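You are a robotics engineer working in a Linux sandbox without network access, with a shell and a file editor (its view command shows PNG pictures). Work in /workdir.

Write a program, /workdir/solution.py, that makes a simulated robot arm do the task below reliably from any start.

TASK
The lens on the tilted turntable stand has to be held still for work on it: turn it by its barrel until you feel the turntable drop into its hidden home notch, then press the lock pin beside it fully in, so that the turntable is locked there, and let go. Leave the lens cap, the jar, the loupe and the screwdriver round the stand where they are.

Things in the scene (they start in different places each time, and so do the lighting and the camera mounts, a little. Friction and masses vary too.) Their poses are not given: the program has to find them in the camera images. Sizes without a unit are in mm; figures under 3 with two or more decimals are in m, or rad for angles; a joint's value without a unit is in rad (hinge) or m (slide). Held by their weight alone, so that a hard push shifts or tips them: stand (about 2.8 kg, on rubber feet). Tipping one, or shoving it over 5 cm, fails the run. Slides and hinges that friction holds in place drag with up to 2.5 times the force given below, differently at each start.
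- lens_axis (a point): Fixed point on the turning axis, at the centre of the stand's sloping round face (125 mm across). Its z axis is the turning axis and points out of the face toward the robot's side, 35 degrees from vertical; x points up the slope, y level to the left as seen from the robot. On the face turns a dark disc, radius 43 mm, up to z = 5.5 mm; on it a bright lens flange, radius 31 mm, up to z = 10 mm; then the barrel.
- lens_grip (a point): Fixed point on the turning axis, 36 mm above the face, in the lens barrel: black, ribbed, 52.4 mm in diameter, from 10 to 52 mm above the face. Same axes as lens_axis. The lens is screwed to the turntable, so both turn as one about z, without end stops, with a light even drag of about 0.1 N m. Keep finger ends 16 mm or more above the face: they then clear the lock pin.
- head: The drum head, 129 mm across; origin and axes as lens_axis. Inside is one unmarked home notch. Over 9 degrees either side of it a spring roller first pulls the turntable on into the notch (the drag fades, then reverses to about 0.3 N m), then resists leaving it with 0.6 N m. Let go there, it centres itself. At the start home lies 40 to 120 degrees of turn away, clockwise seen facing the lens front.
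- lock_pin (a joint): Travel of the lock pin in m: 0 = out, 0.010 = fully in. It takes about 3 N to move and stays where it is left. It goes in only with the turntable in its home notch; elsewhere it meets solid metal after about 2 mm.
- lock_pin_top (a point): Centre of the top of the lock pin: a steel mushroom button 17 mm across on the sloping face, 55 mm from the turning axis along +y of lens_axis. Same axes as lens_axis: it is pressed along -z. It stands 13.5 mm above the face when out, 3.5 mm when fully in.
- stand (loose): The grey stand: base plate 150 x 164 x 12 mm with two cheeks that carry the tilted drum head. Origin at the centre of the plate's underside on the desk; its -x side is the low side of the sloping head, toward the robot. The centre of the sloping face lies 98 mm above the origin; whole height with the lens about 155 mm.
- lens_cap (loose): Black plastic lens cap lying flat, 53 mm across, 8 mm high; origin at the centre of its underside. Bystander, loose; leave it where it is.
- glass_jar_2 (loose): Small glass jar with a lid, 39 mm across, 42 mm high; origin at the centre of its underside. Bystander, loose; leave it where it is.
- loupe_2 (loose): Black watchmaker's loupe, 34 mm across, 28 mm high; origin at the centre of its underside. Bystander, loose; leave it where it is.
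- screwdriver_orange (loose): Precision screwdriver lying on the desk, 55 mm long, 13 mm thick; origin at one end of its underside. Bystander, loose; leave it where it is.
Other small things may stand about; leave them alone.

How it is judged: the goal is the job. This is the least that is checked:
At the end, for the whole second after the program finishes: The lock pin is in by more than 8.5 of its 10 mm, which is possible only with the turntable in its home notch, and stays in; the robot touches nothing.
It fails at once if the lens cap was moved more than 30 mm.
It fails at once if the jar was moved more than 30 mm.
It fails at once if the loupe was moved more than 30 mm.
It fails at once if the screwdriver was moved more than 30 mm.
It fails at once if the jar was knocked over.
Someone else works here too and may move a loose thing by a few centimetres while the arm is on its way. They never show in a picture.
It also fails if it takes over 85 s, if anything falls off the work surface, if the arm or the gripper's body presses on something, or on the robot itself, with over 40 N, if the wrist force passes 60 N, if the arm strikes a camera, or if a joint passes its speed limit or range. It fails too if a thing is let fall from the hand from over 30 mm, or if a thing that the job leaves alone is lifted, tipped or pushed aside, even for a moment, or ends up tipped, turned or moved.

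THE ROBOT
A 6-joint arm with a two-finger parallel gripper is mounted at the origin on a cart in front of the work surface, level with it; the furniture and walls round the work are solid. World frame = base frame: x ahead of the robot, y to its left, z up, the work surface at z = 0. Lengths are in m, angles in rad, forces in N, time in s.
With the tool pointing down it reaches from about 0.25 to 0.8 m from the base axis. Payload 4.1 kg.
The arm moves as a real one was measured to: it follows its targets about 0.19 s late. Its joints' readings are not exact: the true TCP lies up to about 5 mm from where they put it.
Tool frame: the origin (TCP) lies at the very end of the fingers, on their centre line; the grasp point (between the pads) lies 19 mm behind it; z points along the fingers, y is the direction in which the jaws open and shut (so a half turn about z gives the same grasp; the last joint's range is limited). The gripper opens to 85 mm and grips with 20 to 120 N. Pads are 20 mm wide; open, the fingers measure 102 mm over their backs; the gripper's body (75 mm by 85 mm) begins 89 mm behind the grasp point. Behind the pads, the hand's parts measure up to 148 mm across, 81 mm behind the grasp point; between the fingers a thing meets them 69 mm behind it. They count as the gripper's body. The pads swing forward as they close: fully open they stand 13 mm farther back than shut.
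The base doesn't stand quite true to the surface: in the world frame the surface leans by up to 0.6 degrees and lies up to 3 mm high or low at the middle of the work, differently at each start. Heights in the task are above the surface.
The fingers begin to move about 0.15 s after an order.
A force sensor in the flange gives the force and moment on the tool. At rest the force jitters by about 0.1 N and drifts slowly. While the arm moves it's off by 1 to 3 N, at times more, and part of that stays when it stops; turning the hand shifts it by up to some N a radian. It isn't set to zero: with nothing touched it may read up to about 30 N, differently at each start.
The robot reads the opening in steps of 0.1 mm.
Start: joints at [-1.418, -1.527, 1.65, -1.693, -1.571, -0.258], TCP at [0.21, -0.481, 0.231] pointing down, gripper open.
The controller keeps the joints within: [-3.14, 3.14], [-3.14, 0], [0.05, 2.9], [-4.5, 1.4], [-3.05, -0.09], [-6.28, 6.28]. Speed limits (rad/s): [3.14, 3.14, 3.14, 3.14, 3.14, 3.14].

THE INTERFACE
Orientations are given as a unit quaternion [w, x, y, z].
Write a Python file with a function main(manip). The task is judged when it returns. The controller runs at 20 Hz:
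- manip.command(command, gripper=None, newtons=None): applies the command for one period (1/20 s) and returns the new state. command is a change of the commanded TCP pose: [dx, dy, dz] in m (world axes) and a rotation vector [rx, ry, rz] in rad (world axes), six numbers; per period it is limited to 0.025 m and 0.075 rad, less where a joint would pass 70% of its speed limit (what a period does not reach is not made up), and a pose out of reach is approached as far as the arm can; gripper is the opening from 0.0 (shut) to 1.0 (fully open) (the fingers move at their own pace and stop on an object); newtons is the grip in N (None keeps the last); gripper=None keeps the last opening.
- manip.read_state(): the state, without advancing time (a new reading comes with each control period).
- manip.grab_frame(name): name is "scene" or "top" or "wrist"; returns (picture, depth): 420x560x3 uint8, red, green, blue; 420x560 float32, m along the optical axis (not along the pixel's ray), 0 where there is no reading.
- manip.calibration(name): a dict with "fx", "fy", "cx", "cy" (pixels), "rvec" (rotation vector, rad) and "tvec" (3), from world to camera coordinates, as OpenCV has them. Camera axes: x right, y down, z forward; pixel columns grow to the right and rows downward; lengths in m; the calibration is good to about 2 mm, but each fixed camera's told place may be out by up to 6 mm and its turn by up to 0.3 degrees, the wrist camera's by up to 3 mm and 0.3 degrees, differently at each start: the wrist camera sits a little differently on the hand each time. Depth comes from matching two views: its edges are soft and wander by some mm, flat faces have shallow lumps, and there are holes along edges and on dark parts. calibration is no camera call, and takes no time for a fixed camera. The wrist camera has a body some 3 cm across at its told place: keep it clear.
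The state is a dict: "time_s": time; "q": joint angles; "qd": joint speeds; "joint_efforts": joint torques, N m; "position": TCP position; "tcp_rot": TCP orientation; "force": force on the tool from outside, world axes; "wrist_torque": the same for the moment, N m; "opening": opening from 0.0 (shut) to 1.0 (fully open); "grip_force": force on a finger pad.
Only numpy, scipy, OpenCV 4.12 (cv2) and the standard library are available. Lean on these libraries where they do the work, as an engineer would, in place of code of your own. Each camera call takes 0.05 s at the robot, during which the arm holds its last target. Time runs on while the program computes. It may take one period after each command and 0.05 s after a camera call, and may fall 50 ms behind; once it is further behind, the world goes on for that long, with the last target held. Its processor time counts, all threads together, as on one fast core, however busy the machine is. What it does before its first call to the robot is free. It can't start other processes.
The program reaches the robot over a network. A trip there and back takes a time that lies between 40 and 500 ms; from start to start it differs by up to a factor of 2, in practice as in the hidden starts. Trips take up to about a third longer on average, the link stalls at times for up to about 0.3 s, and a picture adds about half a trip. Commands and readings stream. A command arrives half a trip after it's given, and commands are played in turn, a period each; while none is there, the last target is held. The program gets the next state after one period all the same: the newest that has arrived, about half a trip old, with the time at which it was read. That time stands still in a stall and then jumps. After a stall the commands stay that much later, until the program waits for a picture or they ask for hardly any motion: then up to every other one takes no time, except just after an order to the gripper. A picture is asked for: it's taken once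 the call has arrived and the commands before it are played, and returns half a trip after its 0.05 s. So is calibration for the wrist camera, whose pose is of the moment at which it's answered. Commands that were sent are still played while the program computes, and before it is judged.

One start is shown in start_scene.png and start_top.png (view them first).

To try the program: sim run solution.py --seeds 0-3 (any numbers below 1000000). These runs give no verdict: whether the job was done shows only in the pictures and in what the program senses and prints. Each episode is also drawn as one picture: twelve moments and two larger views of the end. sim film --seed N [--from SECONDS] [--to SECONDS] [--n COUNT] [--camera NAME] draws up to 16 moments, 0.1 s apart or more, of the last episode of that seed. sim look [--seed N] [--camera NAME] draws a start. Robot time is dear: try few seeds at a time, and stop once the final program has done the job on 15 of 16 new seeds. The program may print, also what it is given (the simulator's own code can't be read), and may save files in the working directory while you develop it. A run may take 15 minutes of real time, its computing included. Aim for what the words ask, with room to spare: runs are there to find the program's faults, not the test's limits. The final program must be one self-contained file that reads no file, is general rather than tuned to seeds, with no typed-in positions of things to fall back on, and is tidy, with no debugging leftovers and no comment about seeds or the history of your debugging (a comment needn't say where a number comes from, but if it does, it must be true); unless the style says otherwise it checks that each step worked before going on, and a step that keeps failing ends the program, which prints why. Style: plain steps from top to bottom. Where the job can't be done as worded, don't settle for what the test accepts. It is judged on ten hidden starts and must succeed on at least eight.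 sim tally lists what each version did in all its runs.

View /workdir/start_scene.png

View /workdir/start_top.png

```bash
cd /workdir; ls -la; sim --help; sim run --help; sim look --help; sim film --help; nproc; python3 -c "import cv2, scipy, numpy; print(cv2.__version__, scipy.__version__, numpy.__version__)"
```

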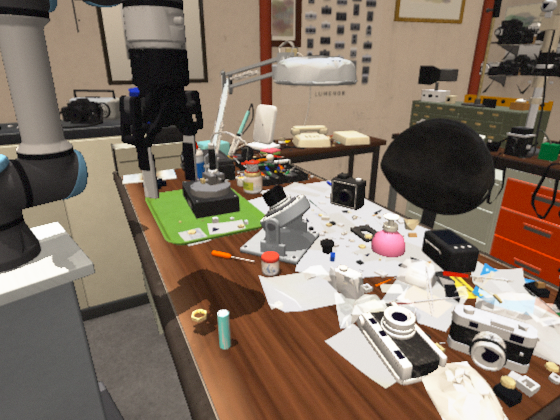

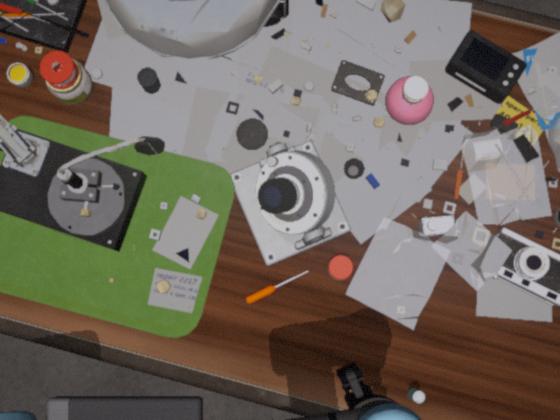

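```text
total 792
drwxr-xr-x  3 agent agent   4096 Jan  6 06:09 .
drwxr-xr-x 23 root  root    4096 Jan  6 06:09 ..
drwxr-xr-x  2 agent agent   4096 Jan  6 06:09 pics
-rw-r--r--  1 agent agent 414065 Jan  1  1970 start_scene.png
-rw-r--r--  1 agent agent 377101 Jan  1  1970 start_top.png
usage: sim [-h] {run,look,film,tally} ...

positional arguments:
  {run,look,film,tally}

options:
  -h, --help            show this help message and exit
usage: sim run [-h] [--seeds SEEDS] [--film] program

positional arguments:
  program

options:
  -h, --help     show this help message and exit
  --seeds SEEDS
  --film
usage: sim look [-h] [--seed SEED] [--camera CAMERA]

options:
  -h, --help       show this help message and exit
  --seed SEED
  --camera CAMERA
usage: sim film [-h] [--seed SEED] [--from START] [--to STOP] [--n N]
                [--camera CAMERA]

options:
  -h, --help       show this help message and exit
  --seed SEED
  --from START
  --to STOP
  --n N
  --camera CAMERA
4
4.12.0 1.16.1 2.3.5
```

```bash
cd /workdir; mkdir -p data; cat > grab.py <<'E'
import numpy as np, pickle, time, os
def main(manip):
    s=manip.read_state(); print(s)
    out={'state':s}
    for n in ('top','scene','wrist'):
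        out[n]=(*manip.grab_frame(n), manip.calibration(n))
        print(n,out[n][2], manip.read_state()['time_s'])
    k=len(os.listdir('data'))
    pickle.dump(out,open(f'data/start{k}.pkl','wb'))
E
sim run grab.py --seeds 0-3; ls data pics
```

```text
seed 0: ran (2.08 s)
  peaks (forces smoothed over 0.04 s; joint_speed as a share of its limit): {'wrist_N': 0.02, 'joint_speed': 0.0}
  printed:
    {'time_s': 0.0, 'q': array([-1.4181  , -1.527108,  1.649604, -1.6932  , -1.5708  , -0.258108]), 'qd': array([ 1.02039322e-04, -5.19064216e-06, -6.77534485e-04, -6.92265981e-04,
           -3.86563855e-04,  4.53254373e-05]), 'joint_efforts': array([-9.24307754e-02, -2.48897346e+01, -2.29812455e+01, -2.53888077e+00,
           -4.17269080e-03,  4.34073529e-03]), 'position': array([ 0.20964689, -0.48130797,  0.23116081]), 'tcp_rot': array([-3.30883196e-05,  8.36464841e-01, -5.48020590e-01, -3.22427585e-05]), 'force': array([ 2.93404906,  5.49101398, -9.18799252]), 'wrist_torque': array([ 0.17587079, -0.01308298,  0.04914521]), 'grip_force': 0.0, 'opening': 1.000117096018735}
    top {'fx': 876.9436017695574, 'fy': 876.9436017695574, 'cx': 275.57927875787004, 'cy': 203.61096661071414, 'rvec': array([ 2.1427081 , -2.13765595,  0.16018221]), 'tvec': array([-0.36473973,  0.52318929,  1.33993491])} 0.1583
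    scene {'fx': 359.4113164578972, 'fy': 359.4113164578972, 'cx': 276.8229815245359, 'cy': 202.88407466517296, 'rvec': array([ 1.84944019, -0.72417206,  0.43959552]), 'tvec': array([-0.62375981,  0.1258176 ,  0.85629117])} 0.375
    wrist {'fx': 397.8062854373757, 'fy': 397.8062854373757, 'cx': 276.7187198188982, 'cy': 208.35528873608607, 'rvec': array([-0.624678  ,  2.99774843,  0.39647713]), 'tvec': array([-0.01869846,  0.4726452 ,  0.56174797])} 0.7167
seed 1: ran (2.19 s)
  peaks (forces smoothed over 0.04 s; joint_speed as a share of its limit): {'wrist_N': 0.02, 'joint_speed': 0.0}
  printed:
    {'time_s': 0.0, 'q': array([-1.4181  , -1.527096,  1.649604, -1.6932  , -1.5708  , -0.258096]), 'qd': array([ 1.94450538e-05,  3.33725570e-04, -8.39106131e-04,  1.18830300e-04,
            7.88578104e-04,  2.33107373e-04]), 'joint_efforts': array([ 2.13575340e-01, -2.51008781e+01, -2.29550551e+01, -2.52914272e+00,
            2.31091503e-02,  1.02699680e-02]), 'position': array([ 0.20964702, -0.48130878,  0.23115472]), 'tcp_rot': array([-3.75483597e-05,  8.36461553e-01, -5.48025609e-01, -3.62562246e-05]), 'force': array([ 0.77675113, -5.34042862, -2.37209961]), 'wrist_torque': array([0.01963458, 0.00597094, 0.00475144]), 'grip_force': 0.0, 'opening': 1.000117096018735}
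    top {'fx': 876.9436017695574, 'fy': 876.9436017695574, 'cx': 275.57927875787004, 'cy': 203.61096661071414, 'rvec': array([ 2.14169828, -2.18241134,  0.13683964]), 'tvec': array([-0.37140458,  0.49713009,  1.34510552])} 0.175
    scene {'fx': 359.4113164578972, 'fy': 359.4113164578972, 'cx': 276.8229815245359, 'cy': 202.88407466517296, 'rvec': array([ 1.86869813, -0.71505482,  0.46128461]), 'tvec': array([-0.63630917,  0.12012848,  0.82727676])} 0.3833
    wrist {'fx': 397.8062854373757, 'fy': 397.8062854373757, 'cx': 276.7187198188982, 'cy': 208.35528873608607, 'rvec': array([-0.62467806,  2.99774851,  0.39647667]), 'tvec': array([-0.01869795,  0.47264569,  0.56174691])} 0.8333
seed 2: ran (2.13 s)
  peaks (forces smoothed over 0.04 s; joint_speed as a share of its limit): {'wrist_N': 0.02, 'joint_speed': 0.0}
  printed:
    {'time_s': 0.0, 'q': array([-1.418088, -1.527096,  1.649604, -1.6932  , -1.5708  , -0.258096]), 'qd': array([ 3.11941878e-04, -6.45199827e-05,  1.88434585e-04,  1.75987656e-04,
            4.63518114e-04, -4.03662568e-04]), 'joint_efforts': array([-1.62578626e-01, -2.48699214e+01, -2.29848621e+01, -2.54102780e+00,
           -6.90121261e-03, -8.00846348e-03]), 'position': array([ 0.20965279, -0.48130626,  0.23115472]), 'tcp_rot': array([-3.75481422e-05,  8.36464841e-01, -5.48020590e-01, -3.62564499e-05]), 'force': array([-0.22069648, -1.94814403, -7.9130124 ]), 'wrist_torque': array([ 0.05312397, -0.11592082,  0.02815711]), 'grip_force': 0.0, 'opening': 1.000117096018735}
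    top {'fx': 876.9436017695574, 'fy': 876.9436017695574, 'cx': 275.57927875787004, 'cy': 203.61096661071414, 'rvec': array([ 2.10508   , -2.16965591,  0.14855137]), 'tvec': array([-0.35999557,  0.51899039,  1.36625191])} 0.2417
    scene {'fx': 359.4113164578972, 'fy': 359.4113164578972, 'cx': 276.8229815245359, 'cy': 202.88407466517296, 'rvec': array([ 1.87151904, -0.70402922,  0.46772645]), 'tvec': array([-0.63228589,  0.09844374,  0.85648687])} 0.45
    wrist {'fx': 397.8062854373757, 'fy': 397.8062854373757, 'cx': 276.7187198188982, 'cy': 208.35528873608607, 'rvec': array([-0.62467805,  2.99774856,  0.39647667]), 'tvec': array([-0.01869874,  0.47264671,  0.56174656])} 0.7667
seed 3: ran (2.35 s)
  peaks (forces smoothed over 0.04 s; joint_speed as a share of its limit): {'wrist_N': 0.03, 'joint_speed': 0.0}
  printed:
    {'time_s': 0.0, 'q': array([-1.4181  , -1.527096,  1.649604, -1.6932  , -1.570788, -0.258096]), 'qd': array([-8.33866077e-04,  8.55354234e-05, -2.66550569e-04,  1.04030713e-03,
           -4.75927316e-04, -2.35492871e-04]), 'joint_efforts': array([-2.74890164e-01, -2.50989723e+01, -2.29656848e+01, -2.51975103e+00,
           -1.41643051e-02, -1.57462077e-03]), 'position': array([ 0.20965068, -0.48130822,  0.23115472]), 'tcp_rot': array([-4.15616273e-05,  8.36461553e-01, -5.48025609e-01, -3.17959911e-05]), 'force': array([2.62392035, 0.06450741, 0.39164578]), 'wrist_torque': array([-0.00832633, -0.03322436,  0.02593683]), 'grip_force': 0.0, 'opening': 1.000117096018735}
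    top {'fx': 876.9436017695574, 'fy': 876.9436017695574, 'cx': 275.57927875787004, 'cy': 203.61096661071414, 'rvec': array([ 2.1288826 , -2.15649178,  0.14956791]), 'tvec': array([-0.3694352 ,  0.50822037,  1.35831679])} 0.225
    scene {'fx': 359.4113164578972, 'fy': 359.4113164578972, 'cx': 276.8229815245359, 'cy': 202.88407466517296, 'rvec': array([ 1.87727516, -0.65140012,  0.48052891]), 'tvec': array([-0.61739423,  0.09155128,  0.85312423])} 0.4833
    wrist {'fx': 397.8062854373757, 'fy': 397.8062854373757, 'cx': 276.7187198188982, 'cy': 208.35528873608607, 'rvec': array([-0.62467809,  2.99774857,  0.3964769 ]), 'tvec': array([-0.01869857,  0.47264596,  0.56174729])} 0.975
4 run
data:
start0.pkl
start1.pkl
start2.pkl
start3.pkl

pics:
```

```bash
cd /workdir; ls -R pics . | head -30; cat > v.py <<'E'
import pickle,numpy as np,cv2
from scipy.spatial.transform import Rotation as R
np.set_printoptions(precision=4,suppress=True)
rows=[]
for k in range(4):
    d=pickle.load(open(f'data/start{k}.pkl','rb'))
    im,dep,c=d['top']
    Rc=R.from_rotvec(c['rvec']).as_matrix(); t=c['tvec']
    v,u=np.mgrid[:420,:560]
    P=(np.stack([(u-c['cx'])/c['fx']*dep,(v-c['cy'])/c['fy']*dep,dep],-1)-t)@Rc
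    h=np.clip(P[...,2]/0.2*255,0,255).astype(np.uint8); hc=cv2.applyColorMap(h,cv2.COLORMAP_TURBO); hc[dep==0]=0
    rows.append(np.hstack([im[...,::-1],hc,d['scene'][0][...,::-1]]))
    for n in ('top','scene','wrist'):
        c=d[n][2];Rc=R.from_rotvec(c['rvec']).as_matrix();print(n,-Rc.T@c['tvec'],Rc[2])
    s=d['state'];Rt=R.from_quat(s['tcp_rot'],scalar_first=True).as_matrix()
    print(Rt.T@(-Rc.T@c['tvec']-s['position']));print(Rt.T@Rc.T); print(Rt)
cv2.imwrite('a.png',np.vstack(rows))
cv2.imwrite('b.png',d['wrist'][0][...,::-1])
E
python3 v.py
```

View /workdir/a.png

View /workdir/b.png

```text
.:
data
grab.py
pics
start_scene.png
start_top.png

./data:
start0.pkl
start1.pkl
start2.pkl
start3.pkl

./pics:

pics:
top [ 0.3249 -0.3708  1.3969] [ 0.12   -0.0072 -0.9927]
scene [ 0.0053 -0.9596  0.4275] [ 0.6078  0.6916 -0.3901]
wrist [ 0.2237 -0.5597  0.4195] [-0.1042  0.2383 -0.9656]
[ 0.0775  0.0185 -0.1884]
[[ 0.0001 -0.9656 -0.2599]
 [ 1.      0.      0.0004]
 [-0.0004 -0.2599  0.9656]]
[[ 0.3993 -0.9168 -0.    ]
 [-0.9168 -0.3993  0.0001]
 [-0.0001 -0.     -1.    ]]
top [ 0.3008 -0.3836  1.415 ] [ 0.1453  0.0055 -0.9894]
scene [-0.0137 -0.9681  0.4242] [ 0.5978  0.7082 -0.3756]
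wrist [ 0.2237 -0.5597  0.4195] [-0.1042  0.2383 -0.9656]
[ 0.0775  0.0185 -0.1884]
[[ 0.0001 -0.9656 -0.2599]
 [ 1.      0.      0.0004]
 [-0.0004 -0.2599  0.9656]]
[[ 0.3993 -0.9168 -0.    ]
 [-0.9168 -0.3993  0.0001]
 [-0.0001 -0.     -1.    ]]
top [ 0.2971 -0.389   1.4234] [ 0.1502  0.0096 -0.9886]
scene [-0.0198 -0.9815  0.4234] [ 0.6076  0.6929 -0.3882]
wrist [ 0.2237 -0.5597  0.4195] [-0.1042  0.2383 -0.9656]
[ 0.0775  0.0185 -0.1884]
[[ 0.0001 -0.9656 -0.2599]
 [ 1.      0.      0.0004]
 [-0.0004 -0.2599  0.9656]]
[[ 0.3993 -0.9168 -0.    ]
 [-0.9168 -0.3993  0.0001]
 [-0.0001 -0.     -1.    ]]
top [ 0.3138 -0.3687  1.4028] [ 0.1524  0.0038 -0.9883]
scene [-0.0143 -0.9806  0.4199] [ 0.6027  0.7019 -0.3794]
wrist [ 0.2237 -0.5597  0.4195] [-0.1042  0.2383 -0.9656]
[ 0.0775  0.0185 -0.1884]
[[ 0.0001 -0.9656 -0.26  ]
 [ 1.      0.      0.0004]
 [-0.0004 -0.26    0.9656]]
[[ 0.3993 -0.9168 -0.    ]
 [-0.9168 -0.3993  0.0001]
 [-0.0001 -0.     -1.    ]]
```

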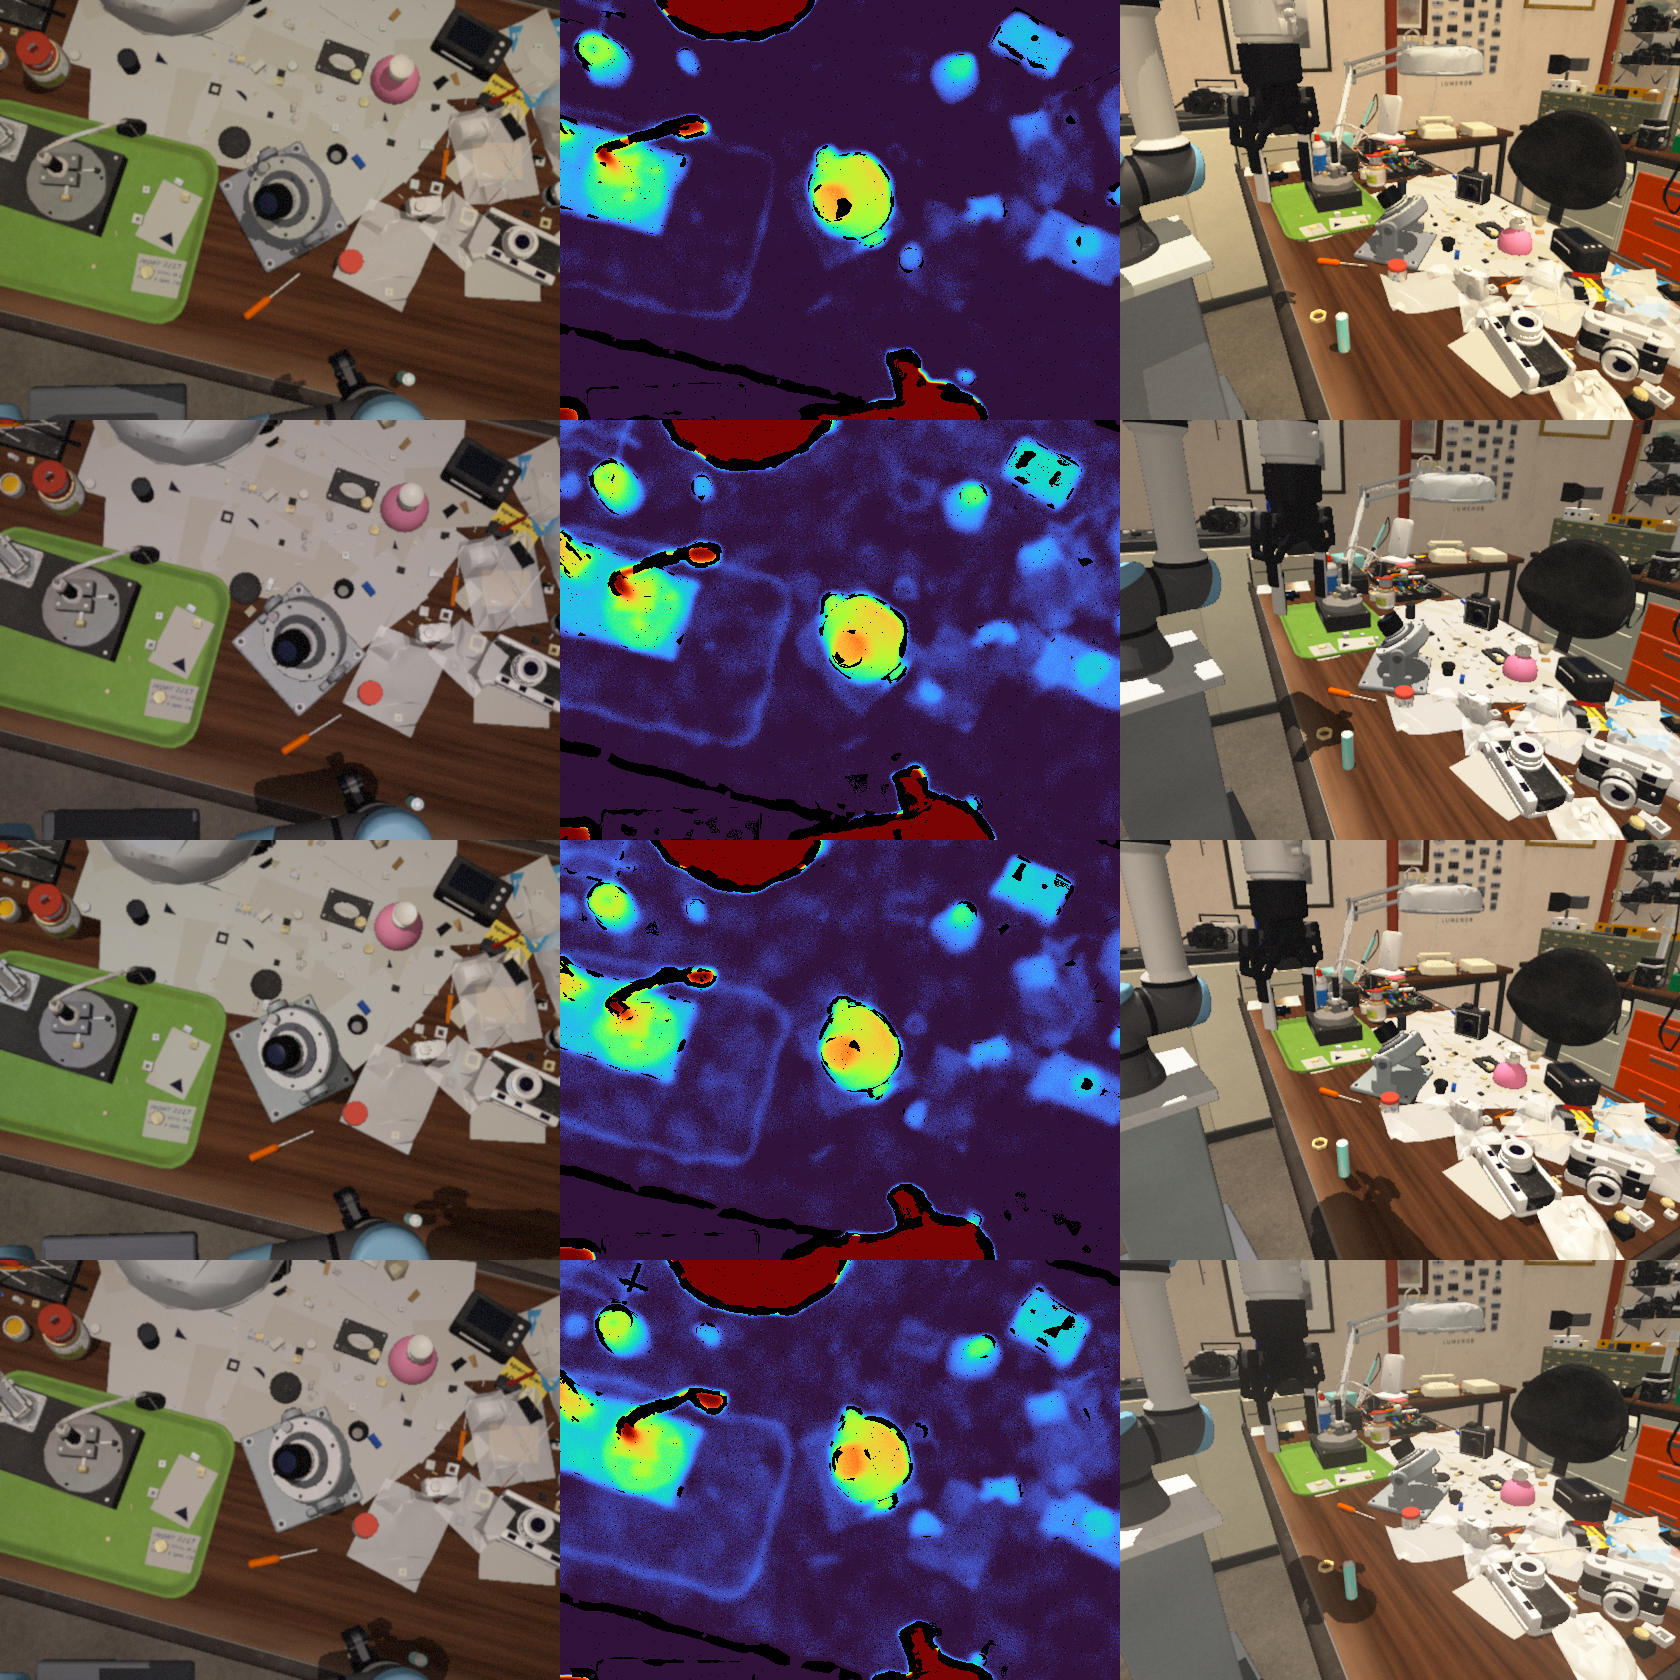

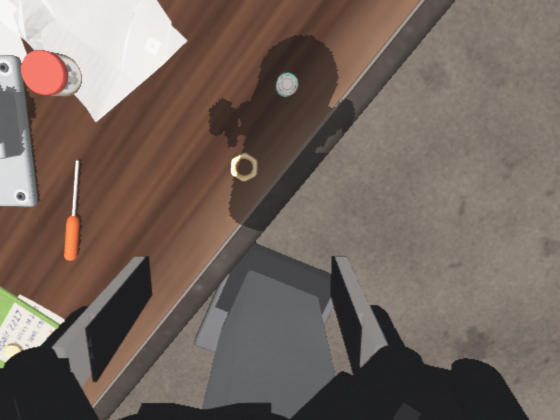

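```bash
cd /workdir; cat > lib.py <<'E'
import numpy as np, cv2
from scipy.optimize import least_squares
from scipy.spatial.transform import Rotation as Rot
np.set_printoptions(precision=4,suppress=True,linewidth=160)
TILT=np.radians(35)
def lens_axes(yaw, tilt=TILT):
    return Rot.from_euler('ZY',[yaw,-tilt]).as_matrix()
def cloud(depth,cal):
    v,u=np.indices(depth.shape)
    p=np.stack([(u-cal['cx'])/cal['fx']*depth,(v-cal['cy'])/cal['fy']*depth,depth],-1)
    return (p-cal['tvec'])@Rot.from_rotvec(cal['rvec']).as_matrix()
def cyl(p,r,z0,z1):
    a=np.hypot(p[:,0],p[:,1])-r; b=np.maximum(p[:,2]-z1,z0-p[:,2])
    return np.hypot(np.maximum(a,0),np.maximum(b,0))+np.minimum(np.maximum(a,b),0)
def head_dist(p):
    return np.min([cyl(p,.0645,-.04,0),cyl(p,.043,-.02,.0055),cyl(p,.031,-.02,.010),cyl(p,.0262,-.02,.052)],0)
def coarse(depth,cal):
    P=cloud(depth,cal)
    m=((depth>0)&(P[...,2]>.065)&(P[...,2]<.175)).astype(np.uint8)
    n,lab=cv2.connectedComponents(cv2.morphologyEx(m,cv2.MORPH_CLOSE,np.ones((3,3))))
    res=[]
    for i in range(1,n):
        sel=(lab==i)&(m>0)
        area=np.sum(depth[sel]**2)/cal['fx']/cal['fy']
        if not .006<area<.025: continue
        p=P[sel]; p=p[::max(1,len(p)//400)]
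        c=p.mean(0)
        y0=np.arctan2(c[1],c[0])
        for dy in (-.7,.7):
            f=least_squares(lambda x:head_dist((p-x[:3])@lens_axes(x[3])),[c[0],c[1],.098,y0+dy],loss='soft_l1',f_scale=.003,x_scale=[1,1,1,15],max_nfev=25)
            res.append((np.mean(np.abs(f.fun)),area,f.x))
    return sorted(res,key=lambda r:r[0])
if __name__=='__main__':
    import pickle,time
    for k in range(4):
        d=pickle.load(open(f'data/start{k}.pkl','rb'))
        t=time.time();r=coarse(*d['top'][1:]);print(time.time()-t)
        for a in r: print(a, np.degrees(a[2][3]))
        P=cloud(*d['top'][1:]); 
        for (u,v) in ((135,130),(180,15),(140,135)): print(P[v,u])
E
python3 lib.py
```

```text
0.35332465171813965
(np.float64(0.0033733959552962444), np.float32(0.011756714), array([ 0.4916, -0.3921,  0.0893, -1.0353])) -59.31871851084079
(np.float64(0.0033736294741370416), np.float32(0.011756714), array([ 0.4915, -0.3921,  0.0893, -1.0352])) -59.31381712251682
(np.float64(0.007300721652628705), np.float32(0.010531653), array([ 0.5426, -0.0508,  0.0955, -1.1642])) -66.70659211758841
(np.float64(0.008306413437643673), np.float32(0.010531653), array([ 0.518 , -0.0447,  0.0992,  0.5419])) 31.04596615693594
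[ 0.5838 -0.1807  0.1632]
[ 0.6651 -0.2716  0.4161]
[ 0.3249 -0.3708  1.3969]
0.2624170780181885
(np.float64(0.003267602100396284), np.float32(0.011975763), array([ 0.466 , -0.4102,  0.0957, -0.7994])) -45.80448989553209
(np.float64(0.003267602285700076), np.float32(0.011975763), array([ 0.466 , -0.4102,  0.0957, -0.7994])) -45.80446902843698
(np.float64(0.0072545269645439385), np.float32(0.0107553), array([ 0.5412, -0.0667,  0.1   , -1.1   ])) -63.02278397076481
(np.float64(0.008068052344006956), np.float32(0.0107553), array([ 0.5188, -0.0666,  0.1036,  0.9691])) 55.52269134977088
[ 0.5891 -0.1776  0.1937]
[ 0.67   -0.269   0.4318]
[ 0.5809 -0.1853  0.197 ]
0.26154422760009766
(np.float64(0.002787232443102642), np.float32(0.0116539905), array([ 0.4889, -0.4003,  0.095 , -1.184 ])) -67.83855181598955
(np.float64(0.0027872328666394574), np.float32(0.0116539905), array([ 0.4889, -0.4003,  0.095 , -1.184 ])) -67.8384742137578
(np.float64(0.007204518653387737), np.float32(0.011365999), array([ 0.5293, -0.0526,  0.0937, -0.6764])) -38.75638064169977
(np.float64(0.007809571890760687), np.float32(0.011365999), array([ 0.5301, -0.0729,  0.0948,  0.4261])) 24.411793730069885
[ 0.6171 -0.164   0.1133]
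[ 0.6787 -0.2723  0.4278]
[ 0.5881 -0.1862  0.2012]
0.28769636154174805
(np.float64(0.0028650908582799526), np.float32(0.01140856), array([ 0.5203, -0.4004,  0.0973, -1.1731])) -67.21184489232863
(np.float64(0.00286509125004916), np.float32(0.01140856), array([ 0.5203, -0.4004,  0.0973, -1.1731])) -67.21205369861575
(np.float64(0.007567117307671209), np.float32(0.011797276), array([ 0.533 , -0.054 ,  0.0971, -0.7718])) -44.219594967442525
(np.float64(0.008378154745179849), np.float32(0.011797276), array([ 0.5306, -0.0642,  0.0962,  0.1114])) 6.384395507968074
[ 0.3138 -0.3687  1.4028]
[ 0.6838 -0.2539  0.4338]
[ 0.5967 -0.1731  0.1989]
```

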